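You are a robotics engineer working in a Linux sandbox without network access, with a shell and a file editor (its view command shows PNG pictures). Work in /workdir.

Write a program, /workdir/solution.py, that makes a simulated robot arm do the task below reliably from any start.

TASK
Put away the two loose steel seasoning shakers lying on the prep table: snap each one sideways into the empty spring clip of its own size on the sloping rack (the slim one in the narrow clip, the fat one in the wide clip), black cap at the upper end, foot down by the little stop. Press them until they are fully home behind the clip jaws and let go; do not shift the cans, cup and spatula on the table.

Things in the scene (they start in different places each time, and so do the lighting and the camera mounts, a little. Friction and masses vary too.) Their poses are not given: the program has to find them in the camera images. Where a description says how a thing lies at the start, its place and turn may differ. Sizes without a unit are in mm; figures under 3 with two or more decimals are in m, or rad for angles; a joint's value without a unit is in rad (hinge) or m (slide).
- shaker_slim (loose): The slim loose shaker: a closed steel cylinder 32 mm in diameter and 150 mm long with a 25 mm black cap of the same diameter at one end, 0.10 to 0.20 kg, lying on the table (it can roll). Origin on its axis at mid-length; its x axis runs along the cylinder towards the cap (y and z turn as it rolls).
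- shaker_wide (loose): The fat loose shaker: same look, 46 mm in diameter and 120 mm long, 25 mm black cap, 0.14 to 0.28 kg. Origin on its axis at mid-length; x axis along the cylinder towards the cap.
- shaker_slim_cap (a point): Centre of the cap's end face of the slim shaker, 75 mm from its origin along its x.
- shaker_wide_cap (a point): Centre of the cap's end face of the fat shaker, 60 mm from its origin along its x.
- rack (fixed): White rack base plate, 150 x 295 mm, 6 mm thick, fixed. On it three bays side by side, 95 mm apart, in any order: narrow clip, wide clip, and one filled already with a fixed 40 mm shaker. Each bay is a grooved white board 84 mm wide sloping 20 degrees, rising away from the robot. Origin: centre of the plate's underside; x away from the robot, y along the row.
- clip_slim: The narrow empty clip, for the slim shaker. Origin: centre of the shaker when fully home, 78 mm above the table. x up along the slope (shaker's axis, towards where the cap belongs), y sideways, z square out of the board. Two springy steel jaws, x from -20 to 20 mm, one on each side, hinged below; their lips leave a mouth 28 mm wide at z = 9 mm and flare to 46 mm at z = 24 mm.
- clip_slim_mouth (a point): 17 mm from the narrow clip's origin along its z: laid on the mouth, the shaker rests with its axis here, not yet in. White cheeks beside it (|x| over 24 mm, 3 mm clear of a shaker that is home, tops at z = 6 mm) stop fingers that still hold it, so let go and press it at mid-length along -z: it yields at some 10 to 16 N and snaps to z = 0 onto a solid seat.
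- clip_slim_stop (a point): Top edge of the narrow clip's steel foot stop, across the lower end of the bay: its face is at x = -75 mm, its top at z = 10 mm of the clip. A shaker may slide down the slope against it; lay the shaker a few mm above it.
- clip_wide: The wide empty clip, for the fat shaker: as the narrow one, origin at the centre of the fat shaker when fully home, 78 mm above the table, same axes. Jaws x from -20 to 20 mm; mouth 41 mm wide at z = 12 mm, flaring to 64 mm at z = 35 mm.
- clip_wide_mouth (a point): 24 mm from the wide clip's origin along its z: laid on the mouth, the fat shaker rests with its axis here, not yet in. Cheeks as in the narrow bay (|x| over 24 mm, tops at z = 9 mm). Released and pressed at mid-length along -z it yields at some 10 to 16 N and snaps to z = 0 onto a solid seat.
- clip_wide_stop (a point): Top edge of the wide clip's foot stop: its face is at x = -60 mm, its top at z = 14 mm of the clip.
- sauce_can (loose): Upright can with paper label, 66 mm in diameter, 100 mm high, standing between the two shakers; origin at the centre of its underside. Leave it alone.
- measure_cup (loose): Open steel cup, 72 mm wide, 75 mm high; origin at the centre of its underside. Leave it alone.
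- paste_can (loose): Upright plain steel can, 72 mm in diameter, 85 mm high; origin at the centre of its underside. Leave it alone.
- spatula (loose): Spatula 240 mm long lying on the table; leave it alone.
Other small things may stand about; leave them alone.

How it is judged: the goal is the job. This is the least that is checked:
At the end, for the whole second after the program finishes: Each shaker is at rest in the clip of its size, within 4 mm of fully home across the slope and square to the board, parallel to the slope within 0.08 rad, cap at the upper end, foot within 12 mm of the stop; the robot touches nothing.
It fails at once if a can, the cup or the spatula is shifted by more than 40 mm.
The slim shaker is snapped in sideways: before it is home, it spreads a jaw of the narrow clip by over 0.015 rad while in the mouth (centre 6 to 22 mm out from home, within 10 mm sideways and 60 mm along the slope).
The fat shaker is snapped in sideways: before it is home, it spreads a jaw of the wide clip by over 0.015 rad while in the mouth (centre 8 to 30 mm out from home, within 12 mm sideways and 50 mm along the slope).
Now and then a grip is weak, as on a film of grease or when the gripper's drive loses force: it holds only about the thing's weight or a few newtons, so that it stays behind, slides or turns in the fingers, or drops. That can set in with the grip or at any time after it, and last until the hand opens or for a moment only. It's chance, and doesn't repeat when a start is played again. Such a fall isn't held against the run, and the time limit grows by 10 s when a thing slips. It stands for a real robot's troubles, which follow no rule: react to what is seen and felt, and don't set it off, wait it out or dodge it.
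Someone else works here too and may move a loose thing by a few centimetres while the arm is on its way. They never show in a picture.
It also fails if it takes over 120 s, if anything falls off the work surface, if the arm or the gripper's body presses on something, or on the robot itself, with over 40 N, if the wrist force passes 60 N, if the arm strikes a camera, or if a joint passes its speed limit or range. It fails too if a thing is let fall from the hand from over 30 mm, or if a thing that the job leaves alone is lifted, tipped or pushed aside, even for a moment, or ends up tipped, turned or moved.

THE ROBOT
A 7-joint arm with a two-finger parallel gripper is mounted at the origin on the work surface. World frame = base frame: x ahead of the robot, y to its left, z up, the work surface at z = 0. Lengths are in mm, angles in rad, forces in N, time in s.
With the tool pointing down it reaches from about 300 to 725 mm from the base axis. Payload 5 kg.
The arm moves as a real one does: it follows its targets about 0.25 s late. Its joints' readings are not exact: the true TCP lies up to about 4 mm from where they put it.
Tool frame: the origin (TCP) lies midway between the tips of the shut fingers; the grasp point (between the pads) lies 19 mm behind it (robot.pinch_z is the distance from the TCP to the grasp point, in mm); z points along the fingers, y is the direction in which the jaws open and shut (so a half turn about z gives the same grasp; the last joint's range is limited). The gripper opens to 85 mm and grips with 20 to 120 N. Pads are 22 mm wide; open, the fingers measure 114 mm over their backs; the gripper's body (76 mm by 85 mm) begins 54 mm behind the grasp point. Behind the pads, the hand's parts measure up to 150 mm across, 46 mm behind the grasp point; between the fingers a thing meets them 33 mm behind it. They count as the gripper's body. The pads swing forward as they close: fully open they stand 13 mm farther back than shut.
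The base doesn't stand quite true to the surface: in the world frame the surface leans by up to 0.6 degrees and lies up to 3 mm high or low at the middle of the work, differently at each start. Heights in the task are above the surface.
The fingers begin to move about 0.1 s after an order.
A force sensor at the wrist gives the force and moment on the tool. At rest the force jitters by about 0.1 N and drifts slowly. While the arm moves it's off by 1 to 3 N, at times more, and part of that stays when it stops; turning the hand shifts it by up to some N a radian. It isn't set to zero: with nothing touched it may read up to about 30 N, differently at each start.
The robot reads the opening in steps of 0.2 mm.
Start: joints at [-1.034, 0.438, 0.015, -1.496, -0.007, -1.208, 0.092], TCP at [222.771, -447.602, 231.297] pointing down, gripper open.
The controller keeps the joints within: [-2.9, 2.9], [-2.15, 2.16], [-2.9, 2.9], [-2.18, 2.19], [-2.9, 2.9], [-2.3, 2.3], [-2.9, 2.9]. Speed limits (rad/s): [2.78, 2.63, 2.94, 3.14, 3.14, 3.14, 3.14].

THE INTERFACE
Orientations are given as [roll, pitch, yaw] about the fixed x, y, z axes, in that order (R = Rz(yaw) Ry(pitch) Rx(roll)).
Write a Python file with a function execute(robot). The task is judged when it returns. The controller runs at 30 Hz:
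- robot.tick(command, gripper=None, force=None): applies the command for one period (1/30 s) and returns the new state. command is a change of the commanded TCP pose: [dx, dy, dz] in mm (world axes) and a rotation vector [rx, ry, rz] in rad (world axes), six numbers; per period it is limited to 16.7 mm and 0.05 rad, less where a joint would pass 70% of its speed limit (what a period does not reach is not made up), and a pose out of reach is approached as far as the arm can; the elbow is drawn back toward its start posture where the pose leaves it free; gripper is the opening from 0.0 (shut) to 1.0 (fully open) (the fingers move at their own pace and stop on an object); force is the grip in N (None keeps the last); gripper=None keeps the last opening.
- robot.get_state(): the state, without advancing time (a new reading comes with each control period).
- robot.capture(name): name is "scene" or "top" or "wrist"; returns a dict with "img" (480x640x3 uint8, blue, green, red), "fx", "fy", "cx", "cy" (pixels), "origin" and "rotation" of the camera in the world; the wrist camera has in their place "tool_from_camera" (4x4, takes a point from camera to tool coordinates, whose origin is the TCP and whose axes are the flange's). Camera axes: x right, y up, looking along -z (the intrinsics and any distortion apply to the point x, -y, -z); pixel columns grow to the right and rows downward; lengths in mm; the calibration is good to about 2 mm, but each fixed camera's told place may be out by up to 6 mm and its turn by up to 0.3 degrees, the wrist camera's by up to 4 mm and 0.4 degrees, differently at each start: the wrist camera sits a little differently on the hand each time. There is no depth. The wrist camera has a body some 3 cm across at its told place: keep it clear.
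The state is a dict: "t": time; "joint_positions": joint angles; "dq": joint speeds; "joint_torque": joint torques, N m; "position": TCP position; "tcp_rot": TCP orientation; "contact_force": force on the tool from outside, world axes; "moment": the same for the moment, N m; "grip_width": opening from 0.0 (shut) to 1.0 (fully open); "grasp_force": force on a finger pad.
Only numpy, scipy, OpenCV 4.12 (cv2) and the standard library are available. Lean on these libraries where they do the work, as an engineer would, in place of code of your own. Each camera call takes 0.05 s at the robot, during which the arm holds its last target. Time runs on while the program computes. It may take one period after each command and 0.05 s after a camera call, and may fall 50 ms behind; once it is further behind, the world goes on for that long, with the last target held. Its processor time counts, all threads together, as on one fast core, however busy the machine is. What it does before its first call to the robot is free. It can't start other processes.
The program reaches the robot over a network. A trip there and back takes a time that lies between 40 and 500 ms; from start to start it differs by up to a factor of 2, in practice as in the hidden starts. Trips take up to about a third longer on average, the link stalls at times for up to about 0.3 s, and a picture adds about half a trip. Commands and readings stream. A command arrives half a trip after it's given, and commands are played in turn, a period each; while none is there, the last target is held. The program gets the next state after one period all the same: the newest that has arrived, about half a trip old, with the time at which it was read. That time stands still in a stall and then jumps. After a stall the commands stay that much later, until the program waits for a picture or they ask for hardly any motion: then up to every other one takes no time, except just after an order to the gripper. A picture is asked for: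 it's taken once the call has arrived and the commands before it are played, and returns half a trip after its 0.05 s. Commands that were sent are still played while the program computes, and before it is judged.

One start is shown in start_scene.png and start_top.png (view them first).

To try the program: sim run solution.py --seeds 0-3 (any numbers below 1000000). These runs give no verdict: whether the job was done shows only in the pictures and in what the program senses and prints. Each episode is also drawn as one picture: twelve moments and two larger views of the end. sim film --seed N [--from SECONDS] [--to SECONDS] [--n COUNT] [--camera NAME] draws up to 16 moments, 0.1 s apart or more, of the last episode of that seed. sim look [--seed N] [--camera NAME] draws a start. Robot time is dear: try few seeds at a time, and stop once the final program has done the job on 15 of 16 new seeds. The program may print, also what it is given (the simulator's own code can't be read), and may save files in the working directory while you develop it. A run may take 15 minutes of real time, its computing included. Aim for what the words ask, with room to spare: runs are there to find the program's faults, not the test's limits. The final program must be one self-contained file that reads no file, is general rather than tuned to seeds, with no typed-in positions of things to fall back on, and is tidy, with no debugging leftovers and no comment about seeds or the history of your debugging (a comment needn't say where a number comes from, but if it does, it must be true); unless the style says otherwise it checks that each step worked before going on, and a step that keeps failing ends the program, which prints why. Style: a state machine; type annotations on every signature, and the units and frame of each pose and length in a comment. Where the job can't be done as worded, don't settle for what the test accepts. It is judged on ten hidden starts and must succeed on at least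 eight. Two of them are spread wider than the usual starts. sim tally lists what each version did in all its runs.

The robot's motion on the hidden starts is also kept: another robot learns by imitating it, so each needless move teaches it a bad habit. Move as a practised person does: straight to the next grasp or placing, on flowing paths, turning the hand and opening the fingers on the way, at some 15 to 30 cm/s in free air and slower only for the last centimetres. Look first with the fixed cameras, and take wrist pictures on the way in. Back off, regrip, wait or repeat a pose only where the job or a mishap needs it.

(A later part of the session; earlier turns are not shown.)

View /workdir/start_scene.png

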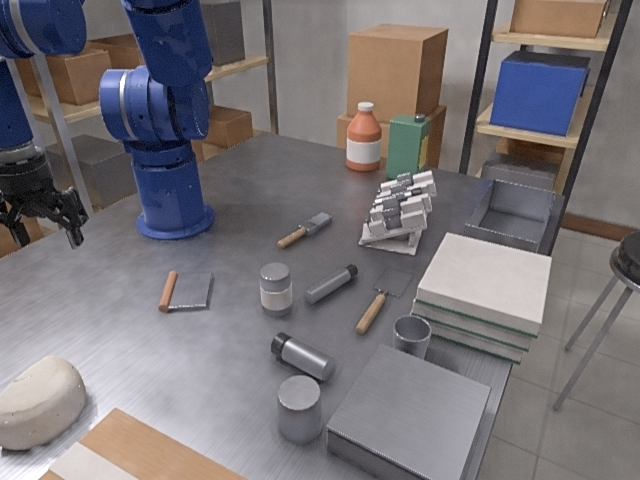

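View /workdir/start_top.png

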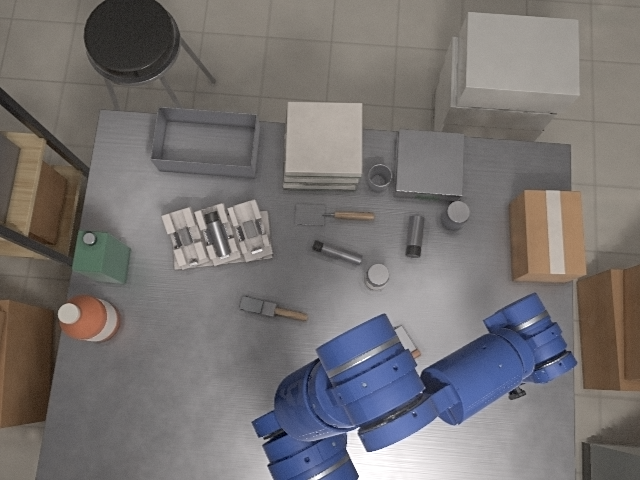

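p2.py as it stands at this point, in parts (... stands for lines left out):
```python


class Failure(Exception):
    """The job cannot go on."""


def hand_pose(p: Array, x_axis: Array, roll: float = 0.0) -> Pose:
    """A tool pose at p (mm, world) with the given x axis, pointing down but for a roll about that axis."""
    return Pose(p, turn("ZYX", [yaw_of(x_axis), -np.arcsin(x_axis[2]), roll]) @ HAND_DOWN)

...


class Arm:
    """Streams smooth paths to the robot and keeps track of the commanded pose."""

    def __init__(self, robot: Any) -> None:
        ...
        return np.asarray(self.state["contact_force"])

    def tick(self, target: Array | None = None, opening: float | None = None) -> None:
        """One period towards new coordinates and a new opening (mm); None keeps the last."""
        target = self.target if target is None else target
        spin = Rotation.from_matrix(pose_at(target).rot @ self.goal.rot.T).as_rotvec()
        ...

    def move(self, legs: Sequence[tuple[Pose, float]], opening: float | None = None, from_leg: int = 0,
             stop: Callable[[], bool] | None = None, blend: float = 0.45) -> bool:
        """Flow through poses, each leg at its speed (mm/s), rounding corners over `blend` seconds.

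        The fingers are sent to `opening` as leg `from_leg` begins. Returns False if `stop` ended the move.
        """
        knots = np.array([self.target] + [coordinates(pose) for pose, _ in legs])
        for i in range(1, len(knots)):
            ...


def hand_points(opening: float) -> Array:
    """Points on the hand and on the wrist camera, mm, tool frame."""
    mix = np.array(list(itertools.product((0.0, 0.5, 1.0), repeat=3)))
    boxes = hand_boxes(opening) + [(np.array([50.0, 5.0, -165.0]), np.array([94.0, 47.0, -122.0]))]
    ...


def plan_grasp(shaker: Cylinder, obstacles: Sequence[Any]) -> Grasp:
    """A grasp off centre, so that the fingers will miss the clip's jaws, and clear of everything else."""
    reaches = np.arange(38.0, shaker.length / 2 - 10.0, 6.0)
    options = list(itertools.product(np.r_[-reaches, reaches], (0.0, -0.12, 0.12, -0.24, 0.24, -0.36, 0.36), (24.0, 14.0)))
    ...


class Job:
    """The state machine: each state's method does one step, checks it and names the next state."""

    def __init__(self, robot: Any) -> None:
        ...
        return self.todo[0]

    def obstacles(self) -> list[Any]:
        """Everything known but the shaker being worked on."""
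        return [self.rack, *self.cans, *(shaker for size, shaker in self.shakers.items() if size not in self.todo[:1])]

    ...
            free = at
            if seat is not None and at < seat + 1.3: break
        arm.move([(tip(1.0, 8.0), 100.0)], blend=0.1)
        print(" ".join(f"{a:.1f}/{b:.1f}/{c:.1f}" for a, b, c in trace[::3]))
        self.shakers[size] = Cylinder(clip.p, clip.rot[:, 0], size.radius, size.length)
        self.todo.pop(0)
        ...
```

```bash
cd /workdir; python3 - <<'E'
import re
s=open('p1.py').read()
def rep(a,b):
    global s
    assert a in s,a
    s=s.replace(a,b)
def block(a,b,new):
    global s
    i=s.index(a); j=s.index(b,i+5); s=s[:i]+new+s[j:]
rep("CAP = 29.0 ","CAP = 28.3 ")
block('def shaker_edges','def shaker_score','''def shaker_edges(eye: Array, centre: Array, axis: Array, size: Size, n: int) -> tuple[Array, Array]:
    """Outline of shakers: 2 n points on either side, then n each on the foot, the cap's rim and its end."""
    half, arc = size.length / 2, np.linspace(-0.7, 0.7, n)
    run = np.linspace(-half + 4, half - 4, 2 * n)
    along = np.r_[run, run, np.full(n, 1.2 - half), np.full(n, half - CAP), np.full(n, half - 0.6)]
    around = np.r_[np.ones(2 * n), -np.ones(2 * n), arc, arc, arc]
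    scale = np.r_[np.full(4 * n, 0.98), np.ones(3 * n)]
    points, tangents = cylinder_points(eye, centre, axis, size.radius, along, around, scale)
    tangents[:, :4 * n] = axis[:, None]
    return points, tangents


''')
block('def fit_shaker','def can_score','''def fit_shaker(view: View, guess: Cylinder, size: Size, height_slack: float,
               rise_slack: float) -> tuple[Cylinder, float]:
    """Refine a shaker's pose in a wrist picture; returns it and the evidence for it (see `shaker_score`)."""
    def model(x: Array) -> tuple[Array, Array]:
        points, tangents = shaker_edges(view.origin, x[None, :3], heading(x[3], x[4])[None], size, n)
        return points[0], tangents[0]

    n = 12
    on_cap = np.linspace(size.length - 4, 4, 2 * n) < CAP - 5
    polarity = np.r_[1.0 * on_cap, -1.0 * on_cap, np.zeros(n), np.ones(n), -np.ones(n)]
    start = np.r_[guess.centre, yaw_of(guess.axis), np.arcsin(guess.axis[2])]
    x, _ = fit_edges(view, model, start, (8.0, 8.0, height_slack, 0.1, rise_slack), (7, 4, 3), polarity)
    seen = replace(guess, centre=x[:3], axis=heading(x[3], x[4]))
    return seen, float(shaker_score(view, seen.centre[None], seen.axis[None], size, 2.0)[0])


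def locate_on_table(view: View, size: Size, around: Array, span: float) -> tuple[Cylinder, float]:
    """A shaker lying within `span` mm of a world point in a wrist picture, and the evidence for it."""
    area = (around[0] - span, around[0] + span, around[1] - span, around[1] + span)
    rows, _ = search_table(view, size, dark_spots(view, area, 1.6 * size.radius, 5), 2.0, 5)
    centre, axis = lying(rows[:1], size)
    return fit_shaker(view, Cylinder(centre[0], axis[0], size.radius, size.length), size, 3.0, 0.003)


def locate_near(view: View, guess: Cylinder, size: Size, height_slack: float) -> tuple[Cylinder, float]:
    """A shaker that may have slid along its axis or tipped a little, in a wrist picture, and the evidence."""
    frame = Pose(guess.centre, turn("ZY", [yaw_of(guess.axis), -np.arcsin(guess.axis[2])]))

    def poses(p: Array) -> tuple[Array, Array]:
        return frame.apply(p[:, :3]), heading(p[:, 3], p[:, 4]) @ frame.rot.T

    rows = np.outer(np.arange(-20.0, 21.0), [1, 0, 0, 0, 0])
    rows = rows[[shaker_score(view, *poses(rows), size, 3.0).argmax()]]
    rows, _ = climb(lambda p: shaker_score(view, *poses(p), size, 2.0), rows,
                    (1.0, 1.0, 0.4 * height_slack, 0.015, 0.01), 4, 40)
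    centre, axis = poses(rows)
    return fit_shaker(view, replace(guess, centre=centre[0], axis=axis[0]), size, height_slack, 0.04)


def locate_on_rack(view: View, size: Size, rack: Rack, others: Sequence[Cylinder]) -> tuple[Cylinder, float]:
    """A shaker lying anyhow on the rack, other than those known, in a wrist picture, and the evidence."""
    def poses(p: Array) -> tuple[Array, Array]:
        axis = heading(p[:, 3], p[:, 4])
        return p[:, :3] - axis * (size.length - CAP) / 2, axis

    def score(p: Array, reach: float) -> Array:
        centre, axis = poses(p)
        inside = np.min([other.distance(at) for other in others for at in (centre, p[:, :3])], 0) < 0.5 * size.radius
        return shaker_score(view, centre, axis, size, reach) - inside

    x, y = rack.centre[:2]
    rows = []
    for spot in dark_spots(view, (x - 170, x + 170, y - 220, y + 220), CLIP_HEIGHT + 30.0, 7):
        for z, yaw in itertools.product((45.0, 70.0, 95.0, 120.0), np.arange(0, 2 * np.pi, 0.1)):
            cap = view.origin + (spot - view.origin) * (z + 0.6 * size.radius - view.origin[2]) / (spot - view.origin)[2]
            rows.append((*cap[:2], z, yaw, SLOPE * np.cos(yaw - rack.bay_yaw)))
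    rows = np.array(rows)
    rows, _ = climb(lambda p: score(p, 5.0), rows[np.argsort(-score(rows, 5.0))[:20]], (4, 4, 8, 0.05, 0.15), 3, 30)
    rows, scores = climb(lambda p: score(p, 2.0), rows[:5], (1.5, 1.5, 5, 0.02, 0.1), 6, 50)
    centre, axis = poses(rows[:1])
    seen, evidence = fit_shaker(view, Cylinder(centre[0], axis[0], size.radius, size.length), size, 8.0, 0.2)
    return seen, evidence if scores[0] > 0 else 0.0


''')
rep('''    return view.edge_support(points, tangents, reach).mean(1)


def rim_spots''','''    visible = view.sample(view.clear, view.project(points)).sum(1)
    return view.edge_support(points, tangents, reach).sum(1) / np.maximum(visible, 14.0)


def rim_spots''')
rep("needed = 0.06 if np.linalg.norm(places[0] - can.place) < 15.0 else 0.14","needed = 0.1 if np.linalg.norm(places[0] - can.place) < 15.0 else 0.2")
# rack rows: x, y, z, bay yaw, skew
rep("for rows of x, y, z, row yaw, bay yaw.","for rows of x, y, z, bay yaw, skew.")
rep("slope_rotation(params[:, 4])","slope_rotation(params[:, 3])")
rep("heading(params[:, 3] + np.pi / 2)","heading(params[:, 3] - params[:, 4] + np.pi / 2)")
rep("(-0.2, -0.05, 0.1)","(-0.1, 0.05, 0.2)")
rep("yaw_of(spot) + veer + skew, yaw_of(spot) + veer)","yaw_of(spot) + veer, skew)")
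rep("43.0 * heading(rows[:, 4])","43.0 * heading(rows[:, 3])")
rep("heading(rows[:, 3] + np.pi / 2)","heading(rows[:, 3] - rows[:, 4] + np.pi / 2)")
rep("(5, 5, 0, 0.06, 0.06)","(5, 5, 0, 0.06, 0.05)")
rep("(2.5, 2.5, 0, 0.025, 0.035)","(2.5, 2.5, 0, 0.025, 0.025)")
rep("Rack(rows[0, :3], rows[0, 3], rows[0, 4], order)","Rack(rows[0, :3], rows[0, 3], rows[0, 4], order)")
rep("rack.centre, rack.row_yaw, rack.bay_yaw]","rack.centre, rack.bay_yaw, rack.skew]")
rep("(7, 7, 2, 0.02, 0.02), 3, 70","(7, 7, 2, 0.015, 0.004), 4, 70")
rep("(1.5, 1.5, 2.5, 0.012, 0.012), 4, 40","(1.2, 1.2, 2.5, 0.008, 0.005), 5, 50")
rep("(5.0, 5.0, 5.0, 0.03, 0.03), (5, 3, 2)","(5.0, 5.0, 5.0, 0.03, 0.01), (5, 4, 3, 2)")
rep('''headings of the rack and of its bays, bays from right to left."""
    centre: Array
    row_yaw: float
    bay_yaw: float
    order: tuple[Size, ...]
''','''the bays' heading, their turn on the plate, bays right to left."""
    centre: Array
    bay_yaw: float
    skew: float
    order: tuple[Size, ...]

    @property
    def row_yaw(self) -> float:
        return self.bay_yaw - self.skew

    def home(self, size: Size) -> Cylinder:
        clip = self.clip(size)
        return Cylinder(clip.p, clip.rot[:, 0], size.radius, size.length)
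''')
rep("    y, tip = opening / 2, -pad_setback(opening)\n    points","    y, tip = opening / 2 + 0.35, -pad_setback(opening)\n    points")
rep('''def fixed_view(shot: dict[str, Any]) -> View:
    return View(shot, Pose(np.asarray(shot["origin"]), turn("xyz", shot["rotation"])), 0.7)''','''def fixed_view(shot: dict[str, Any], hidden: Sequence[Array] = ()) -> View:
    return View(shot, Pose(np.asarray(shot["origin"]), turn("xyz", shot["rotation"])), 0.7, hidden)''')
rep("    print([round(r[1],2) for r in racks])\n","")
open('p1.py','w').write(s)
E
cat > p2.py <<'E'


# ---------------------------------------------------------------------------- motion

PERIOD = 1.0 / 30.0                   # s
CRUISE = 280.0                        # mm/s in free air
TURN_RATE = 1.35                      # rad/s
SOFT_GRIP, FIRM_GRIP = 20.0, 60.0     # N
JOINT_SPEEDS = np.array([2.78, 2.63, 2.94, 3.14, 3.14, 3.14, 3.14])   # rad/s
HAND_DOWN = np.diag([1.0, -1.0, -1.0])


def hand_pose(p: Array, x_axis: Array, roll: float = 0.0) -> Pose:
    """A tool pose at p (mm, world) with the given x axis, pointing down but for a roll about that axis."""
    return Pose(p, turn("ZYX", [yaw_of(x_axis), -np.arcsin(x_axis[2]), roll]) @ HAND_DOWN)


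def coordinates(pose: Pose, after: Array | None = None) -> Array:
    """x, y, z (mm, world), yaw, pitch and roll of a tool pose.

    The yaw is unwrapped to the turn that the last joint can take, or to follow on from `after` if it may.
    """
    yaw, pitch, roll = Rotation.from_matrix(pose.rot @ HAND_DOWN).as_euler("ZYX")
    middle = yaw_of(pose.p) + 0.1
    yaw = middle + wrap(yaw - middle)
    if after is not None and abs(after[3] + wrap(yaw - after[3]) - middle) < np.pi + 0.2:
        yaw = after[3] + wrap(yaw - after[3])
    return np.r_[pose.p, yaw, pitch, roll]


def pose_at(c: Array) -> Pose:
    return Pose(c[:3], turn("ZYX", c[3:]) @ HAND_DOWN)


class Arm:
    """Streams smooth paths to the robot and keeps track of the commanded pose."""

    def __init__(self, robot: Any) -> None:
        self.robot = robot
        self.state = robot.get_state()
        self.target = coordinates(self.pose)      # commanded; see `coordinates`
        self.order = STROKE                       # commanded opening, mm
        self.grip = SOFT_GRIP                     # commanded grip, N
        self.hurried = False                      # the controller may have cut a command short

    @property
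    def pose(self) -> Pose:
        return Pose(np.asarray(self.state["position"]), turn("xyz", self.state["tcp_rot"]))

    @property
    def goal(self) -> Pose:
        return pose_at(self.target)

    @property
    def opening(self) -> float:
        """Measured, mm."""
        return self.state["grip_width"] * STROKE

    def feeler(self) -> Callable[[], float]:
        """A function giving how much harder than now something pushes the fingers back, N."""
        before, back = np.array(self.state["contact_force"]), -self.pose.rot[:, 2]
        return lambda: float((self.state["contact_force"] - before) @ back)

    def tick(self, target: Array | None = None, opening: float | None = None) -> None:
        """One period towards new coordinates and a new opening (mm); None keeps the last."""
        target = self.target if target is None else target
        spin = Rotation.from_matrix(pose_at(target).rot @ self.goal.rot.T).as_rotvec()
        gripper = None if opening in (None, self.order) else opening / STROKE
        self.state = self.robot.tick(np.r_[target[:3] - self.target[:3], spin], gripper=gripper, force=self.grip)
        self.target, self.order = target, self.order if opening is None else opening
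        self.hurried |= bool(np.any(np.abs(self.state["dq"]) > 0.6 * JOINT_SPEEDS))

    def move(self, legs: Sequence[tuple[Pose, float]], opening: float | None = None, from_leg: int = 0,
             stop: Callable[[], bool] | None = None, blend: float = 0.45) -> bool:
        """Flow through poses, each leg at its speed (mm/s), rounding corners over `blend` seconds.

        The fingers are sent to `opening` (mm) as leg `from_leg` begins. Returns False if `stop` ended the move.
        """
        knots = [self.target]
        for pose, _ in legs:
            knots.append(coordinates(pose, knots[-1]))
        steps = np.diff(knots, axis=0)
        spans = np.max([np.linalg.norm(steps[:, :3], axis=1) / [speed for _, speed in legs],
                        np.linalg.norm(steps[:, 3:] * [1, 2, 2], axis=1) / TURN_RATE], 0)
        times = np.r_[0.0, np.cumsum(spans + 1e-3)]
        window = np.hanning(round(blend / PERIOD) + 2)[1:-1]
        clock = np.arange(1, np.ceil(times[-1] / PERIOD) + len(window)) * PERIOD
        delayed = clock[:, None] - np.arange(len(window)) * PERIOD
        path = np.stack([np.interp(delayed, times, column) @ window / window.sum() for column in np.transpose(knots)], 1)
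        order_time = times[from_leg] + blend if from_leg else 0.0
        for now, target in zip(clock, path):
            self.tick(target, opening if now >= min(order_time, clock[-1]) else None)
            if stop is not None and stop():
                return False
        return True

    def wait(self, seconds: float, until: Callable[[], bool] | None = None) -> bool:
        """Hold still for some seconds or until a condition is met; returns whether it was."""
        for _ in range(round(seconds / PERIOD)):
            if until is not None and until():
                return True
            self.tick()
        return False

    def error(self) -> Array:
        """Measured less commanded coordinates."""
        offset = coordinates(self.pose) - self.target
        return np.r_[offset[:3], wrap(offset[3]), offset[4:]]

    def near(self, within: float) -> bool:
        return bool(np.linalg.norm(self.error() * [1, 1, 1, 120, 120, 120]) < within)

    def settle(self) -> None:
        """Let the arm reach its target in free air; if motion was lost on the way, adopt where it stops."""
        if self.hurried or not self.wait(1.5, lambda: self.near(5.0)):
            self.wait(0.5)
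            self.wait(1.5, lambda: np.abs(self.state["dq"]).max() < 0.02)
            print("resync", self.hurried, self.error().round(3))
            if not self.near(2.0):
                self.target = self.target + self.error()
        self.hurried = False

    def recoil(self) -> None:
        """Draw back at once from what the fingers have met."""
        self.move([(self.pose.shifted(z=-12.0), 400.0)], blend=PERIOD)

    def shoot(self, camera: str) -> dict[str, Any]:
        shot = self.robot.capture(camera)
        self.state = self.robot.get_state()
        return shot


# ---------------------------------------------------------------------------- planning

BITE = 6.0                    # mm that the finger tips reach past a shaker's axis
FOOT_GAP = 5.0                # mm between the foot and the stop when a shaker is laid down
LAY_GAP = 2.0                 # mm above the mouth at which it is let go
LOOK_HEIGHT = 125.0           # mm, world z of the TCP for a look at the table
AIM_HEIGHT = 65.0             # mm above the mouth for the look at the rack


@dataclass(frozen=True)
class Grasp:
    pose: Pose                # tool pose, world
    opening: float            # mm, on the way in
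    clearance: float          # mm from the nearest other thing


def hand_points(opening: float) -> Array:
    """Points on the hand and on the wrist camera, mm, tool frame."""
    mix = np.array(list(itertools.product((0.0, 0.5, 1.0), repeat=3)))
    boxes = hand_boxes(opening) + [(np.array([50.0, 5.0, -165.0]), np.array([94.0, 47.0, -122.0]))]
    return np.vstack([low + mix * (high - low) for low, high in boxes])


def shaker_points(shaker: Cylinder) -> Array:
    """Points along the four long edges of the box round a shaker, mm, in the frame it is given in."""
    sides = (-shaker.radius, shaker.radius)
    box = list(itertools.product(np.linspace(-0.5, 0.5, 7) * shaker.length, sides, sides))
    return hand_pose(shaker.centre, shaker.axis).apply(box)


def clearance(points: Array, obstacles: Sequence[Obstacle]) -> float:
    return float(min(obstacle.distance(points).min() for obstacle in obstacles))


def plan_grasp(shaker: Cylinder, obstacles: Sequence[Obstacle]) -> Grasp:
    """A grasp off centre, so that the fingers will miss the clip's jaws, and clear of everything else."""
    reaches = np.arange(38.0, shaker.length / 2 - 9.0, 6.0)
    rolls = (0.0, -0.12, 0.12, -0.24, 0.24, -0.36, 0.36)
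    options = sorted(itertools.product(np.r_[-reaches, reaches], rolls, (24.0, 14.0)),
                     key=lambda o: abs(o[0]) + 3.0 * (o[0] > 0) + 70.0 * abs(o[1]) - 0.7 * o[2])
    table = min(shaker.centre[2] - shaker.radius, 5.0)
    best = None
    for along, roll, slack in options:
        opening = 2 * shaker.radius + slack
        pose = hand_pose(shaker.centre + along * shaker.axis, shaker.axis, roll)
        pose = pose.shifted(z=BITE + pad_setback(2 * shaker.radius))
        points = hand_points(opening)
        if best is not None and pose.apply(points)[:, 2].min() < table + 4.5:
            continue
        room = clearance(np.vstack([pose.shifted(z=-back).apply(points) for back in (0.0, 25.0, 60.0)]), obstacles)
        if best is None or room > best.clearance + 1.0:
            best = Grasp(pose, opening, room)
        if room > 18.0:
            break
    return best


def way_out(start: Pose, goal: Pose, load: Array, obstacles: Sequence[Obstacle],
            least: float, most: float = 170.0, margin: float = 25.0) -> Pose:
    """The pose, least to most mm back from start, from which the load (mm, tool frame) can go straight to goal."""
    for lift in np.arange(least, most + 1.0, 20.0):
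        via = start.shifted(z=-lift)
        way = np.linspace(coordinates(via), coordinates(goal, coordinates(via)), 16)[:-2]
        if clearance(np.vstack([pose_at(c).apply(load) for c in way]), obstacles) > margin:
            break
    return via


def laying_arc(grasp: Pose, held: Cylinder) -> list[Pose]:
    """Tool poses that tip a shaker dangling from the fingers over its low end until it lies as it was grasped."""
    side = np.sign(held.centre[0])
    arm = abs(held.centre[0]) + held.length / 2
    poses = []
    for angle in np.linspace(np.pi / 2, 0.0, 7):
        shift = side * arm * (1 - np.cos(angle)) * unit(grasp.rot[:, 0] * [1, 1, 0]) + (arm * np.sin(angle) + 3.0) * UP
        poses.append(Pose(grasp.p + shift, grasp.rot @ turn("y", side * 0.22 * angle)))
    return poses


# ---------------------------------------------------------------------------- the job

SEEN = 0.17                   # least evidence for a shaker in a wrist picture
MAX_TRIES = 5                 # times that one step is tried on one shaker


class Failure(Exception):
    """The job cannot go on."""


class State(Enum):
    SURVEY = auto()       # find everything with the fixed cameras
    APPROACH = auto()     # go above the next shaker and find it with the wrist camera
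    GRASP = auto()        # go down and close on it
    CARRY = auto()        # lift it and take it above its clip
    AIM = auto()          # see how it is held and where the clip is
    LAY = auto()          # lay it on the mouth, let go and see that it lies right
    PRESS = auto()        # snap it in with the shut fingers
    INSPECT = auto()      # draw back and see that the shakers are home
    PUT_BACK = auto()     # mishap: it turned in the fingers
    SEARCH = auto()       # mishap: it is not where it should be
    DONE = auto()


class Job:
    """The state machine: each state's method does one step, checks it and names the next state."""

    def __init__(self, robot: Any) -> None:
        self.arm = Arm(robot)
        self.start = self.arm.pose                # tool pose, world
        self.mount: Pose                          # wrist camera, tool frame
        self.rack: Rack
        self.cans: list[Can] = []
        self.shakers: dict[Size, Cylinder] = {}   # as last seen, world
        self.todo: list[Size] = []                # the first is being worked on
        self.grasp: Grasp
        self.held: Cylinder                       # the shaker in the hand, tool frame
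        self.table_grasp: Pose                    # tool pose (world) at which it last left the table
        self.empty_places: list[Array] = []       # mm, world: looked for there in vain

    def run(self) -> None:
        state, tries = State.SURVEY, Counter()
        while state is not State.DONE:
            name = state.name.lower() + "".join(f" ({size.name} shaker)" for size in self.todo[:1])
            tries[name] += 1
            if tries[name] > MAX_TRIES + 3 * (state is State.APPROACH):
                raise Failure(f"{name} keeps failing")
            print(f"{self.arm.state['t']:5.1f} s  {name}")
            state = getattr(self, "do_" + state.name.lower())()
        print("Both shakers are home.")

    # ------------------------------------------------------------------ helpers

    @property
    def size(self) -> Size:
        return self.todo[0]

    def other_shakers(self) -> list[Cylinder]:
        return [shaker for size, shaker in self.shakers.items() if size not in self.todo[:1]]

    def obstacles(self) -> list[Obstacle]:
        """Everything known but the shaker being worked on."""
        return [self.rack, *self.cans, *self.other_shakers()]

    def wrist_picture(self) -> Callable[..., View]:
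        """Take a wrist picture; the result makes a view of it, given the corners of anything that blocks it."""
        self.arm.settle()
        shot = self.arm.shoot("wrist")
        tool, opening = self.arm.pose, self.arm.opening
        return lambda *hidden: wrist_view(shot, self.mount, tool, opening, hidden)

    def travel(self, goal: Pose, opening: float | None = None) -> None:
        """Take the empty hand to a pose, first drawing it back if it is down among things."""
        arm, legs = self.arm, [(goal, CRUISE)]
        points = hand_points(arm.opening)
        if arm.goal.p[2] < LOOK_HEIGHT - 15.0 or clearance(arm.goal.apply(points), self.obstacles()) < 25.0:
            legs.insert(0, (way_out(arm.goal, goal, points, self.obstacles(), 45.0), 180.0))
        arm.move(legs, opening, len(legs) - 1, blend=0.6)

    def update_rack(self, view: View, orders: Sequence[tuple[Size, ...]] = ()) -> bool:
        rack, share = fit_rack(view, self.rack, [self.rack.order, *orders])
        print("rack", round(share, 2), rack.centre.round(1), (rack.centre - self.rack.centre).round(1), round(rack.bay_yaw - self.rack.bay_yaw, 3), round(rack.skew, 3))
        if share > 0.55:
            self.rack = rack
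        return share > 0.55

    def depth_in_clip(self, shaker: Cylinder, size: Size) -> float | None:
        """How far out from home (mm) a shaker is, if it lies in line with its clip and its foot by the stop."""
        local = shaker.seen_from(self.rack.clip(size))
        print("in clip", local.centre.round(1), local.axis.round(3))
        x, y, z = local.centre
        return float(z) if -3.0 < x < 11.0 and abs(y) < 6.0 and z < size.mouth + 8.0 and local.axis[0] > 0.99 else None

    def hand_empty(self) -> bool:
        return self.arm.opening < 2 * self.size.radius - 7.0

    def laying_pose(self) -> Pose:
        """The tool pose (world) that puts the held shaker on the mouth of its clip."""
        clip = self.rack.clip(self.size)
        rot = clip.rot @ HAND_DOWN @ turn("y", np.arcsin(self.held.axis[2]))
        return Pose(clip.apply([FOOT_GAP, 0.0, self.size.mouth + LAY_GAP]) - rot @ self.held.centre, rot)

    def pressing_pose(self, height: float, x: float = 0.0) -> Pose:
        """The tool pose (world) with the shut tips on a shaker whose axis is at x and height (mm, clip frame)."""
        clip = self.rack.clip(self.size)
        return Pose(clip.apply([x, 0.0, height + self.size.radius]), clip.rot @ HAND_DOWN)

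    # ------------------------------------------------------------------ states

    def do_survey(self) -> State:
        views = [fixed_view(self.arm.shoot(name)) for name in ("top", "scene")]
        self.mount = calibrate_wrist(self.arm.shoot("wrist"), self.arm.opening)
        self.rack, score = find_rack(views[0])
        self.cans = find_cans(*views, self.rack)
        spots = [cap_spots(view, self.rack) for view in views]
        pairs = itertools.product(*(find_shaker(views, size, self.rack, spots) for size in (SLIM, WIDE)))
        apart = [(a + b, slim, wide) for (a, slim), (b, wide) in pairs if slim.distance(shaker_points(wide)).min() > -2.0
                 and wide.distance(slim.centre + np.outer((-60, -30, 0, 30, 60), slim.axis)).min() > 8.0]
        if score < 0.5 or not apart:
            return State.SURVEY
        _, self.shakers[SLIM], self.shakers[WIDE] = max(apart, key=lambda item: item[0])
        self.todo = sorted(self.shakers, key=lambda size: np.linalg.norm(self.shakers[size].centre - self.start.p))
        return State.APPROACH

    def do_approach(self) -> State:
        expected = self.shakers[self.size]
        above = hand_pose(np.r_[(expected.centre - 20.0 * expected.axis)[:2], LOOK_HEIGHT], expected.axis)
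        self.travel(above, 2 * self.size.radius + 24.0)
        view = self.wrist_picture()()
        seen, evidence = locate_on_table(view, self.size, expected.centre, 170.0)
        print("seen", round(evidence, 2), seen.centre.round(1), (seen.centre - expected.centre).round(1), round(wrap(yaw_of(seen.axis) - yaw_of(expected.axis)), 2), self.arm.state["joint_positions"].round(2))
        if evidence < SEEN:
            self.empty_places.append(expected.centre)
            return State.SEARCH
        self.shakers[self.size] = seen
        if seen.axis @ expected.axis < 0.6 or np.linalg.norm(seen.centre - expected.centre) > 70.0:
            return State.APPROACH
        self.cans = [refind_can(view, can) if can.distance(seen.centre) < 110.0 else can for can in self.cans]
        return State.GRASP

    def do_grasp(self) -> State:
        arm, shaker = self.arm, self.shakers[self.size]
        self.grasp = grasp = plan_grasp(shaker, self.obstacles())
        if grasp.clearance < 2.0:
            raise Failure(f"no room for the fingers round the {self.size.name} shaker")
        self.held = shaker.seen_from(grasp.pose)
        if shaker.centre[2] < shaker.radius + 10.0:
            self.table_grasp = grasp.pose
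        print("grasp", self.held.centre.round(1), coordinates(grasp.pose).round(2), grasp.opening, round(grasp.clearance))
        via = way_out(grasp.pose, arm.goal, hand_points(grasp.opening), self.obstacles(), 55.0, 95.0, 15.0)
        arm.grip = SOFT_GRIP
        push = arm.feeler()
        legs = [(via, 220.0), (grasp.pose.shifted(z=-18.0), 160.0), (grasp.pose, 60.0)]
        if arm.move(legs, grasp.opening, stop=lambda: push() > 12.0):
            arm.wait(1.5, lambda: arm.near(6.0) or push() > 12.0)
        if push() > 12.0 or not arm.near(8.0):
            arm.recoil()
            return State.SEARCH
        # Closing pads swing forward and press the shaker on the table: close softly and lift without delay.
        arm.tick(opening=0.0)
        arm.wait(0.1)
        return State.CARRY

    def do_carry(self) -> State:
        arm = self.arm

        def lost() -> bool:
            if arm.pose.p[2] > self.grasp.pose.p[2] + 8.0:
                arm.grip = FIRM_GRIP
            return self.hand_empty()

        load = np.vstack([hand_points(2 * self.size.radius), shaker_points(self.held)])
        aim = self.laying_pose().shifted(z=-AIM_HEIGHT)
        via = way_out(arm.goal, aim, load, self.obstacles(), 50.0)
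        return State.AIM if arm.move([(via, 200.0), (aim, CRUISE)], stop=lost, blend=0.6) else State.SEARCH

    def do_aim(self) -> State:
        picture = self.wrist_picture()
        if self.hand_empty():
            return State.SEARCH
        tool = self.arm.pose
        seen, evidence = locate_near(picture(), self.held.carried_by(tool), self.size, 1.0)
        held = seen.seen_from(tool)
        print("held", round(evidence, 2), held.centre.round(1), self.held.centre.round(1), held.axis.round(3))
        if evidence < SEEN or abs(held.axis[2]) > 0.15 or not 33.0 < abs(held.centre[0]) < self.size.length / 2:
            return State.PUT_BACK
        self.held = replace(self.held, centre=np.array([held.centre[0], 0.0, self.held.centre[2]]))
        before = self.rack.order
        swapped = tuple({SLIM: WIDE, WIDE: SLIM}.get(size, size) for size in before)
        if not self.update_rack(picture(shaker_points(seen)), [swapped] * (len(self.todo) - 1)) or self.rack.order != before:
            self.arm.move([(self.laying_pose().shifted(z=-AIM_HEIGHT - 30.0), CRUISE)])
            return State.AIM
        return State.LAY

    def do_lay(self) -> State:
        size, arm, lay = self.size, self.arm, self.laying_pose()
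        push = arm.feeler()

        def trouble() -> bool:
            return push() > 22.0 or self.hand_empty()

        if arm.move([(lay.shifted(z=-30.0), 150.0), (lay.shifted(z=-10.0), 90.0), (lay, 35.0)], stop=trouble):
            arm.wait(1.0, lambda: arm.near(4.0) or trouble())
        print("lay", round(push(), 1), arm.error().round(1))
        if trouble():
            arm.recoil()
            arm.move([(lay.shifted(z=-AIM_HEIGHT), 150.0)])
            return State.AIM
        arm.tick(opening=2 * size.radius + 14.0)
        arm.grip = SOFT_GRIP
        arm.wait(0.1)
        over, x = size.mouth + 12.0, self.rack.clip(size).local(lay.p)[0]
        arm.move([(self.pressing_pose(over, x), 130.0), (self.pressing_pose(over), 110.0)], 0.0, 1, blend=0.3)
        view = self.wrist_picture()()
        self.update_rack(view)
        clip = self.rack.clip(size)
        seen, evidence = locate_near(view, replace(self.rack.home(size), centre=clip.apply([0, 0, size.mouth])), size, 4.0)
        print("laid", round(evidence, 2))
        return State.PRESS if evidence > SEEN and self.depth_in_clip(seen, size) is not None else State.SEARCH

    def do_press(self) -> State:
        """Heights here are those of the shaker's axis in the clip frame, mm.

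        The seat is rigid and the arm answers late, so the fingers follow only a set way past the lowest
        height at which the jaws still resisted. The shaker is home when it has run ahead of them.
        """
        size, arm, clip = self.size, self.arm, self.rack.clip(self.size)
        over = size.mouth + 12.0
        if np.linalg.norm(arm.goal.p - self.pressing_pose(over).p) > 8.0:
            arm.move([(self.pressing_pose(over), 120.0)], 0.0)
            arm.settle()
        if not arm.wait(1.5, lambda: arm.opening < 12.0):
            raise Failure("the fingers do not shut")
        push = arm.feeler()
        start, drift = clip.local(arm.goal.p)[2] - size.radius, arm.target - coordinates(self.pressing_pose(over))
        drift[:3] -= (start - over) * clip.rot[:, 2]
        height, speed, resisted, peak = start, 0.0, np.inf, 0.0
        trace = []
        for i in range(round(5.0 / PERIOD)):
            end = min(5.5, max(resisted - 0.28 * size.radius, min(2.0, resisted - 1.2)))
            speed = min(speed + 10.0, 45.0, 4.0 * (height - end) + 5.0)
            height = max(height - speed * PERIOD, end)
            arm.tick(coordinates(self.pressing_pose(height)) + drift * max(0.0, 1.0 - i / 6))
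            at, peak = clip.local(arm.pose.p)[2] - size.radius, max(peak, push())
            trace.append((height, at, push()))
            if push() > 2.0:
                resisted = min(resisted, at)
            elif at < end + 2.0:
                break
            if push() > 24.0:
                arm.recoil()
                break
        print("press", round(peak, 1), round(resisted, 1), " ".join(f"{a:.1f}/{b:.1f}/{c:.1f}" for a, b, c in trace[::-4][::-1][3:]))
        snapped = 4.0 < peak <= 24.0 and resisted < size.mouth - 4.0 and push() <= 2.0
        self.shakers[size] = self.rack.home(size)
        self.todo.pop(0)
        return State.APPROACH if snapped and self.todo else State.INSPECT

    def do_inspect(self) -> State:
        placed = [size for size in self.shakers if size not in self.todo]
        clip = self.rack.clip(placed[0])
        middle = np.mean([self.rack.clip(size).p for size in placed], 0)
        self.travel(Pose(middle + 115.0 * clip.rot[:, 2], clip.rot @ HAND_DOWN))
        view = self.wrist_picture()()
        self.update_rack(view)
        for size in placed:
            seen, evidence = locate_near(view, self.rack.home(size), size, 6.0)
            print("home", round(evidence, 2))
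            depth = self.depth_in_clip(seen, size)
            if evidence < SEEN or depth is None or depth > 7.0:
                self.todo.insert(0, size)
                return State.SEARCH
        return State.APPROACH if self.todo else State.DONE

    def do_put_back(self) -> State:
        arm, obstacles = self.arm, self.obstacles()
        points = hand_points(2 * self.size.radius + 14.0)
        sideways = unit(self.table_grasp.rot[:, 1] * [1, 1, 0])
        arcs = [laying_arc(Pose(self.table_grasp.p + y * sideways, self.table_grasp.rot), self.held)
                for y in (0.0, -15.0, 15.0, -30.0, 30.0)]
        arc = max(arcs, key=lambda poses: min(20.0, clearance(np.vstack([p.apply(points) for p in poses]), obstacles)))
        height = arc[0].p[2] + 125.0
        here, there = (Pose(np.r_[pose.p[:2], height], pose.rot) for pose in (arm.goal, arc[0]))
        if not arm.move([(here, 180.0), (there, CRUISE), (arc[0].shifted(z=-45.0), 200.0)], stop=self.hand_empty):
            return State.SEARCH
        arm.grip = SOFT_GRIP
        arm.settle()
        arm.move([(pose, 70.0) for pose in arc], stop=self.hand_empty)
        arm.wait(1.0, lambda: arm.near(4.0))
        if self.hand_empty():
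            return State.SEARCH
        self.shakers[self.size] = self.held.carried_by(arc[-1])
        arm.tick(opening=2 * self.size.radius + 14.0)
        arm.wait(0.2)
        return State.APPROACH

    def do_search(self) -> State:
        size, arm = self.size, self.arm
        clip = self.rack.clip(size)
        over_rack = Pose(self.rack.centre + 170.0 * clip.rot[:, 2] + [0.0, 0.0, 0.0], clip.rot @ HAND_DOWN)
        near_rack = self.rack.distance(arm.pose.p) < 90.0
        here = hand_pose(np.r_[arm.pose.p[:2], 210.0], unit(arm.pose.rot[:, 0] * [1, 1, 0]))
        for vantage in ([over_rack] if near_rack else [here]) + [self.start, over_rack]:
            self.travel(vantage, 2 * size.radius + 24.0)
            view = self.wrist_picture()()
            seen, evidence = locate_on_table(view, size, arm.pose.p, 280.0)
            print("search table", round(evidence, 2), seen.centre.round())
            if evidence > SEEN + 0.05 and clearance(seen.centre, self.obstacles()) > 0.6 * size.radius:
                self.shakers[size] = seen
                return State.APPROACH
            if vantage is over_rack:
                self.update_rack(view)
                seen, evidence = locate_on_rack(view, size, self.rack, [self.rack.home(FILLED), *self.other_shakers()])
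                print("search rack", round(evidence, 2), seen.centre.round(), seen.axis.round(2))
                if evidence > SEEN + 0.05:
                    self.shakers[size] = seen
                    return State.GRASP if self.depth_in_clip(seen, size) is None else State.PRESS
            hand = arm.pose.apply(hand_corners(arm.opening, 10.0))
            views = [fixed_view(arm.shoot(name), hand) for name in ("top", "scene")]
            for evidence, seen in find_shaker(views, size, self.rack, [cap_spots(v, self.rack) for v in views]):
                new = all(np.linalg.norm(seen.centre - place) > 40.0 for place in self.empty_places)
                ends = seen.centre + np.outer((-0.4, 0.0, 0.4), seen.axis) * size.length
                if evidence > 0.55 and new and clearance(ends, self.obstacles()) > 0.0:
                    print("search fixed", round(evidence, 2), seen.centre.round())
                    self.shakers[size] = seen
                    return State.APPROACH
        raise Failure(f"the {size.name} shaker is nowhere to be seen")


def execute(robot: Any) -> None:
    try:
        Job(robot).run()
    except Failure as failure:
        print(f"Stopped: {failure}.")
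E
python3 - <<'E'
s=open('/workdir/p1.py').read()
s=s.replace("import itertools\n","import itertools\nfrom collections import Counter\n").replace("def box_distance","Obstacle = Cylinder | Can | Rack\n\n\ndef box_distance")
open('/workdir/p1.py','w').write(s)
E
cat p1.py p2.py tail.py > dev.py; sim run dev.py --seeds 0-3 | tee o.txt| grep -v "^ *can" | sed 's/np.float64//g'
```

```text
seed 0: ran (111.31 s, 1.68 s of it while the program computed)
  peaks (forces smoothed over 0.04 s; joint_speed as a share of its limit): {'wrist_N': 44.54, 'joint_speed': 0.47}
  printed:
    log r0622
      0.0 s  survey
    wrist [ 1.5 -1.9  2.7] 0.9324324324324325
      1.0 s  approach (wide shaker)
    seen 0.43 [ 392.5 -401.7   21.8] [ 3.5 -4.2 -1.2] 0.02 [-0.65  0.67 -0.05 -1.45  0.04 -1.02  1.18]
      3.7 s  grasp (wide shaker)
    grasp [38.   0.  -8.5] [ 403.73 -365.41   13.26   -1.87    0.      0.  ] 70.0 135
      5.4 s  carry (wide shaker)
      9.0 s  aim (wide shaker)
    held 0.17 [36.7  0.7 -8.6] [38.   0.  -8.5] [ 1.    -0.022  0.002]
      9.8 s  put_back (wide shaker)
     18.3 s  approach (wide shaker)
    seen 0.42 [ 390.3 -406.1   23. ] [-2.2 -4.4 -1.8] -0.04 [-0.71  0.66  0.03 -1.46 -0.02 -1.02  1.2 ]
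     20.1 s  grasp (wide shaker)
    grasp [38.   0.  -8.5] [ 403.07 -370.3    14.46   -1.91    0.     -0.  ] 70.0 134
     21.8 s  carry (wide shaker)
     25.5 s  aim (wide shaker)
    held 0.32 [37.1  0.7 -8.3] [38.   0.  -8.5] [ 1.    -0.003 -0.   ]
    [(0.58), (0.48)]
    rack 0.89 [529.9 325.9  79.7] [-6.1 -3.4  1.7] 0.024 0.196
     26.7 s  lay (wide shaker)
    lay -0.0 [-1.  -0.7  3.5 -0.  -0.   0. ]
    [(0.57)]
    rack 0.88 [531.4 323.4  80.8] [ 1.5 -2.5  1. ] -0.005 0.199
    laid 0.3
    in clip [ 4.3 -0.8 24.8] [ 1.     0.005 -0.021]
     30.5 s  press (wide shaker)
    press 10.6 13.0 18.3/35.2/-0.0 12.6/32.1/0.2 8.9/26.4/0.3 6.9/20.7/10.3 5.7/15.7/6.1 5.5/11.0/0.9 5.5/9.1/0.0 5.5/7.3/0.0
     32.0 s  approach (slim shaker)
    seen 0.47 [457.9  60.3  17. ] [  2.2 -10.1   1. ] 0.01 [ 0.51  0.62 -0.34 -1.64  0.24 -0.93  1.77]
     35.5 s  grasp (slim shaker)
    grasp [38.   0.  -6.7] [461.95  98.11  10.29  -1.68   0.     0.  ] 56.0 38
     37.2 s  carry (slim shaker)
     39.8 s  aim (slim shaker)
    held 0.15 [19.8 -0.1 -8.1] [38.   0.  -6.7] [ 1.     0.004 -0.   ]
     40.6 s  put_back (slim shaker)
     48.3 s  approach (slim shaker)
    seen 0.47 [459.4  61.1  17.9] [ 1.5  0.8 -2.1] 0.0 [ 0.3   0.51 -0.05 -1.74  0.03 -0.89  1.92]
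     50.3 s  grasp (slim shaker)
    grasp [38.   0.  -6.7] [463.43  98.89  11.14  -1.68   0.     0.  ] 56.0 38
     52.1 s  carry (slim shaker)
     54.7 s  aim (slim shaker)
    held 0.15 [37.   0.4 -5.9] [38.   0.  -6.7] [1.    0.011 0.013]
     55.4 s  put_back (slim shaker)
     63.2 s  approach (slim shaker)
    seen 0.47 [460.2  61.1  17.6] [ 0.7 -0.  -3.2] -0.02 [ 0.29  0.52 -0.04 -1.74  0.03 -0.89  1.92]
     65.0 s  grasp (slim shaker)
    grasp [38.  -0.  -6.7] [464.75  98.79  10.89  -1.69   0.     0.  ] 56.0 39
     66.9 s  carry (slim shaker)
     69.5 s  aim (slim shaker)
    held 0.15 [37.6  0.4 -6.1] [38.  -0.  -6.7] [1.    0.009 0.013]
     70.2 s  put_back (slim shaker)
     78.0 s  approach (slim shaker)
    seen 0.48 [460.6  60.5  17.3] [ 0.4 -0.6 -3.3] -0.01 [ 0.29  0.52 -0.04 -1.73  0.03 -0.89  1.93]
     80.2 s  grasp (slim shaker)
    grasp [38.  -0.  -6.7] [465.62  98.17  10.58  -1.7    0.     0.  ] 56.0 40
     81.9 s  carry (slim shaker)
     84.5 s  aim (slim shaker)
    held 0.14 [37.1  0.4 -6.3] [38.  -0.  -6.7] [1.    0.009 0.012]
     85.3 s  put_back (slim shaker)
     93.1 s  approach (slim shaker)
    seen 0.44 [461.2  60.1  17.3] [ 0.7 -0.4 -3. ] -0.01 [ 0.29  0.52 -0.04 -1.73  0.03 -0.89  1.94]
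     95.2 s  grasp (slim shaker)
    grasp [38.  -0.  -6.7] [466.73  97.69  10.57  -1.72   0.     0.  ] 56.0 40
     96.9 s  carry (slim shaker)
     99.6 s  aim (slim shaker)
    held 0.14 [36.6  0.6 -6.7] [38.  -0.  -6.7] [1.   0.01 0.02]
    100.3 s  put_back (slim shaker)
    108.0 s  approach (slim shaker)
    seen 0.47 [462.1  60.2  17.6] [ 0.9  0.1 -2.8] -0.02 [ 0.29  0.52 -0.04 -1.73  0.03 -0.89  1.96]
    Stopped: grasp (slim shaker) keeps failing.
seed 1: ran (88.11 s, 1.27 s of it while the program computed)
  peaks (forces smoothed over 0.04 s; joint_speed as a share of its limit): {'wrist_N': 10.92, 'joint_speed': 0.27}
  printed:
    log r0046
      0.0 s  survey
    wrist [0.9 2.  1.7] 0.918918918918919
      1.1 s  approach (slim shaker)
    seen 0.35 [ 552.5 -369.    12.8] [-4.9 -9.3 -3.2] 0.12 [-0.54  0.86  0.13 -1.05 -0.1  -1.23  1.14]
    recan [ 669.13726817 -417.64060717] [-0.30271538 -6.40943349] 0.13
      4.2 s  grasp (slim shaker)
    grasp [38.   0.  -6.7] [ 547.68 -331.26    6.06   -1.44    0.     -0.  ] 56.0 50
      6.0 s  carry (slim shaker)
      9.2 s  aim (slim shaker)
    held 0.1 [25.5 -0.2 -6.4] [38.   0.  -6.7] [ 1.    -0.     0.008]
     10.1 s  put_back (slim shaker)
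     18.7 s  approach (slim shaker)
    seen 0.34 [ 552.5 -369.5   14.5] [ 0.1 -0.6 -1.3] -0.0 [-0.57  0.85  0.16 -1.07 -0.13 -1.23  1.02]
    recan [ 668.83455279 -424.05004066] [1.14456758 0.89761014] 0.13
     20.7 s  grasp (slim shaker)
    grasp [38.   0.  -6.7] [ 547.89 -331.82    7.79   -1.45    0.     -0.  ] 56.0 51
     22.4 s  carry (slim shaker)
     25.6 s  aim (slim shaker)
    held 0.12 [24.8 -0.2 -5.5] [38.   0.  -6.7] [ 1.    -0.008  0.025]
     26.5 s  put_back (slim shaker)
     35.2 s  approach (slim shaker)
    seen 0.34 [ 552.6 -369.2   14.5] [ 0.1  0.3 -3.1] -0.0 [-0.57  0.85  0.16 -1.06 -0.13 -1.23  1.02]
    recan [ 669.97912038 -423.15243052] [-0.94924361 -2.34376077] 0.12
     37.3 s  grasp (slim shaker)
    grasp [38.   0.  -6.7] [ 548.08 -331.47    7.74   -1.45    0.     -0.  ] 56.0 50
     39.0 s  carry (slim shaker)
     42.2 s  aim (slim shaker)
    held 0.19 [21.7 -0.  -6.2] [38.   0.  -6.7] [ 1.    -0.007  0.016]
     43.3 s  put_back (slim shaker)
     51.8 s  approach (slim shaker)
    seen 0.34 [ 552.8 -368.8   14.8] [ 0.2  0.4 -2.6] 0.0 [-0.57  0.85  0.16 -1.06 -0.13 -1.23  1.02]
    recan [ 669.02987677 -425.49619129] [1.14025587 4.13719097] 0.12
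     53.7 s  grasp (slim shaker)
    grasp [38.   0.  -6.7] [ 548.23 -331.08    8.09   -1.45    0.      0.  ] 56.0 50
     55.5 s  carry (slim shaker)
     58.7 s  aim (slim shaker)
    held 0.12 [24.7 -0.1 -5.2] [38.   0.  -6.7] [ 0.999 -0.012  0.036]
     59.6 s  put_back (slim shaker)
     68.1 s  approach (slim shaker)
    seen 0.34 [ 552.9 -368.3   14.8] [ 0.   0.5 -3. ] -0.0 [-0.57  0.85  0.16 -1.07 -0.13 -1.23  1.02]
    recan [ 670.17013264 -421.35900032] [-0.37466127 -2.5479093 ] 0.12
     70.0 s  grasp (slim shaker)
    grasp [38.  -0.  -6.7] [ 548.31 -330.6     8.06   -1.45    0.      0.  ] 56.0 50
     71.8 s  carry (slim shaker)
     75.0 s  aim (slim shaker)
    held 0.05 [26.5  0.6 -6.2] [38.  -0.  -6.7] [ 1.    -0.004  0.019]
     76.0 s  put_back (slim shaker)
     84.6 s  approach (slim shaker)
    seen 0.35 [ 552.9 -368.1   14.5] [ 0.   0.2 -3.3] -0.0 [-0.57  0.85  0.16 -1.07 -0.13 -1.23  1.02]
    recan [ 669.79547137 -423.90690963] [0.05278507 0.41172176] 0.12
    Stopped: grasp (slim shaker) keeps failing.
seed 2: ran (92.1 s, 1.69 s of it while the program computed)
  peaks (forces smoothed over 0.04 s; joint_speed as a share of its limit): {'wrist_N': 17.43, 'joint_speed': 0.58}; upsets: ['shaker_slim was moved 19 mm at 11.1 s']
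  printed:
    log r7215
      0.0 s  survey
    wrist [ 1.8 -1.1  0.5] 0.8918918918918919
      1.2 s  approach (wide shaker)
    resync False [-9.846e+00 -2.829e+00  2.303e+00  6.200e-02 -3.000e-03 -2.000e-03]
    seen 0.39 [ 540.3 -378.5   18.5] [-7.  -1.5 -4.5] 0.04 [-0.39  1.26 -0.85 -0.6   0.81 -1.48  2.89]
    recan [ 517.36895604 -235.76732143] [-9.64883317 -6.11345318] 0.26
      6.7 s  grasp (wide shaker)
    grasp [38.   0.  -8.5] [ 571.67 -399.93    9.96    2.54   -0.      0.  ] 70.0 45
      8.5 s  carry (wide shaker)
     13.0 s  aim (wide shaker)
    held 0.34 [37.6  0.7 -7.8] [38.   0.  -8.5] [1.    0.004 0.031]
    [(0.55), (0.5)]
    rack 0.91 [530.9 321.   76. ] [-11.4  -1.8  -2. ] 0.017 0.199
     14.2 s  lay (wide shaker)
    lay 6.2 [-3.1 -1.6  1.2 -0.   0.   0. ]
    [(0.47)]
    rack 0.83 [533.3 319.1  76.7] [ 2.4 -2.   0.8] -0.006 0.2
    laid 0.37
    in clip [ 1.9 -0.6 25.8] [ 1.     0.001 -0.03 ]
     17.9 s  press (wide shaker)
    press 10.0 13.4 14.2/34.5/-0.1 9.9/31.3/0.1 7.4/25.6/-0.1 6.0/21.4/9.4 5.5/21.4/9.4 5.5/10.1/-0.1 5.5/8.3/-0.2 5.5/7.4/-0.0
     19.5 s  approach (slim shaker)
    seen 0.44 [561.  -97.9  13.5] [ 7.5 -2.9 -2.5] -0.04 [-0.09  0.65 -0.02 -1.48  0.01 -1.01 -0.41]
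     22.5 s  grasp (slim shaker)
    grasp [38.   0.  -6.7] [ 5.2417e+02 -1.0742e+02  6.7800e+00  2.5000e-01  0.0000e+00 -0.0000e+00] 56.0 34
     24.2 s  carry (slim shaker)
     26.8 s  aim (slim shaker)
    held 0.16 [24.7 -0.2 -7.3] [38.   0.  -6.7] [ 1.    -0.023 -0.014]
     27.8 s  put_back (slim shaker)
     35.9 s  approach (slim shaker)
    seen 0.47 [562.2 -96.1  14.1] [ 1.3  1.8 -2.5] 0.02 [-0.12  0.66  0.02 -1.46 -0.01 -1.02 -0.35]
     38.3 s  grasp (slim shaker)
    grasp [38.  -0.  -6.7] [ 5.2565e+02 -1.0645e+02  7.3200e+00  2.8000e-01  0.0000e+00  0.0000e+00] 56.0 36
     40.0 s  carry (slim shaker)
     41.0 s  search (slim shaker)
    search table 0.41 [557. -99.  15.]
     42.9 s  approach (slim shaker)
    seen 0.46 [556.7 -96.8  13.2] [ 0.1  2.2 -2. ] -0.01 [-0.14  0.65  0.04 -1.48 -0.03 -1.01 -0.35]
     44.9 s  grasp (slim shaker)
    grasp [38.  -0.  -6.7] [ 5.1994e+02 -1.0652e+02  6.4600e+00  2.6000e-01  0.0000e+00  0.0000e+00] 56.0 34
     46.7 s  carry (slim shaker)
     49.3 s  aim (slim shaker)
    held 0.19 [23.8  0.1 -6.8] [38.  -0.  -6.7] [ 1.    -0.015  0.016]
     50.3 s  put_back (slim shaker)
     58.0 s  approach (slim shaker)
    seen 0.46 [556.  -96.8  14.3] [-0.6 -0.1 -1.9] 0.01 [-0.12  0.65  0.01 -1.48 -0.01 -1.01 -0.36]
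     60.2 s  grasp (slim shaker)
    grasp [38.  -0.  -6.7] [ 5.1937e+02 -1.0685e+02  7.5500e+00  2.7000e-01  0.0000e+00 -0.0000e+00] 56.0 33
     61.9 s  carry (slim shaker)
     64.5 s  aim (slim shaker)
    held 0.09 [25.6 -0.  -6.6] [38.  -0.  -6.7] [ 1.    -0.024  0.019]
     65.5 s  put_back (slim shaker)
     73.2 s  approach (slim shaker)
    seen 0.46 [555.2 -95.6  14.5] [-0.8  1.2 -2.8] 0.02 [-0.12  0.65  0.01 -1.48 -0.01 -1.01 -0.36]
     75.3 s  grasp (slim shaker)
    grasp [38.   0.  -6.7] [ 5.1876e+02 -1.0629e+02  7.8000e+00  2.9000e-01  0.0000e+00 -0.0000e+00] 56.0 34
     77.2 s  carry (slim shaker)
     79.7 s  aim (slim shaker)
    held 0.08 [37.9  0.4 -6.9] [38.   0.  -6.7] [ 1.     0.001 -0.014]
     80.8 s  put_back (slim shaker)
     88.5 s  approach (slim shaker)
    seen 0.44 [555.9 -99.8  14.4] [ 0.7 -4.2 -3.2] -0.01 [-0.11  0.65  0.01 -1.48 -0.01 -1.01 -0.38]
    Stopped: grasp (slim shaker) keeps failing.
seed 3: ran (94.19 s, 1.23 s of it while the program computed)
  peaks (forces smoothed over 0.04 s; joint_speed as a share of its limit): {'wrist_N': 26.31, 'joint_speed': 0.43}; upsets: ['shaker_slim was moved 25 mm at 2.5 s']
  printed:
    log r2933
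      0.0 s  survey
    wrist [-1.  -0.8  3.1] 0.918918918918919
      1.2 s  approach (slim shaker)
    seen 0.38 [ 445.4 -368.    12.2] [-20.6  21.7  -3.8] 0.04 [-0.59  0.78 -0.01 -1.23  0.   -1.13  1.51]
    recan [ 475.48199275 -235.14798802] [-34.96044648 -46.32236629] 0.03
      4.3 s  grasp (slim shaker)
    grasp [38.  -0.  -6.7] [ 463.42 -334.52    5.44   -2.07    0.      0.  ] 56.0 20
      6.1 s  carry (slim shaker)
      9.7 s  aim (slim shaker)
    held 0.06 [26.3  0.3 -5. ] [38.  -0.  -6.7] [ 1.    -0.001  0.027]
     10.8 s  put_back (slim shaker)
     19.7 s  approach (slim shaker)
    seen 0.46 [ 432.4 -360.7   11.4] [ 0.2  0.1 -3.8] -0.01 [-0.61  0.67  0.04 -1.44 -0.03 -1.03  1.5 ]
    recan [ 475.48199275 -235.14798802] [-37.44810567 -40.46772292] 0.07
     21.8 s  grasp (slim shaker)
    grasp [38.  -0.  -6.7] [ 450.88 -327.54    4.67   -2.08    0.      0.  ] 56.0 22
     23.6 s  carry (slim shaker)
     27.3 s  aim (slim shaker)
    held 0.08 [24.   0.1 -5.6] [38.  -0.  -6.7] [ 1.    -0.006  0.022]
     28.3 s  put_back (slim shaker)
     37.3 s  approach (slim shaker)
    seen 0.46 [ 433.3 -360.4   11.6] [ 0.9  0.4 -2.8] -0.01 [-0.61  0.67  0.04 -1.44 -0.03 -1.04  1.52]
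    recan [ 475.48199275 -235.14798802] [ 20.25036398 -21.82824162] 0.06
     39.3 s  grasp (slim shaker)
    grasp [38.   0.  -6.7] [ 451.96 -327.29    4.86   -2.09    0.      0.  ] 56.0 21
     41.1 s  carry (slim shaker)
     44.8 s  aim (slim shaker)
    held 0.07 [26.3 -0.1 -4.5] [38.   0.  -6.7] [1.    0.003 0.008]
     45.8 s  put_back (slim shaker)
     54.7 s  approach (slim shaker)
    seen 0.45 [ 433.9 -360.3   11.5] [ 0.6  0.1 -3.1] -0.01 [-0.6   0.67  0.04 -1.43 -0.03 -1.04  1.52]
    recan [ 475.48199275 -235.14798802] [-29.65280112 -36.81850606] 0.04
     56.7 s  grasp (slim shaker)
    grasp [38.  -0.  -6.7] [ 452.79 -327.34    4.72   -2.09    0.      0.  ] 56.0 20
     58.5 s  carry (slim shaker)
     62.2 s  aim (slim shaker)
    held 0.08 [24.6  0.2 -5.7] [38.  -0.  -6.7] [ 1.    -0.002  0.027]
     63.3 s  put_back (slim shaker)
     72.4 s  approach (slim shaker)
    seen 0.44 [ 434.1 -359.7   10.9] [ 0.2  0.6 -3.6] -0.01 [-0.61  0.67  0.04 -1.43 -0.03 -1.04  1.53]
    recan [ 475.48199275 -235.14798802] [-30.14834839 -37.75295955] 0.06
     74.7 s  grasp (slim shaker)
    grasp [38.  -0.  -6.7] [ 453.48 -327.02    4.12   -2.11   -0.      0.  ] 56.0 18
     76.5 s  carry (slim shaker)
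     80.1 s  aim (slim shaker)
    held 0.21 [22.   0.  -6.2] [38.  -0.  -6.7] [ 1.    -0.005  0.018]
     81.2 s  put_back (slim shaker)
     90.4 s  approach (slim shaker)
    seen 0.47 [ 460.4 -374.7   10.7] [ 0.5  0.3 -3.1] -0.0 [-0.62  0.73  0.08 -1.32 -0.06 -1.09  1.57]
    recan [ 475.48199275 -235.14798802] [ 29.19627312 -29.34294081] 0.06
    Stopped: grasp (slim shaker) keeps failing.
seed 0 drawn, picture: /workdir/pics/film_28_0.png
seed 1 drawn, picture: /workdir/pics/film_28_1.png
seed 2 drawn, picture: /workdir/pics/film_28_2.png
seed 3 drawn, picture: /workdir/pics/film_28_3.png
4 run
```

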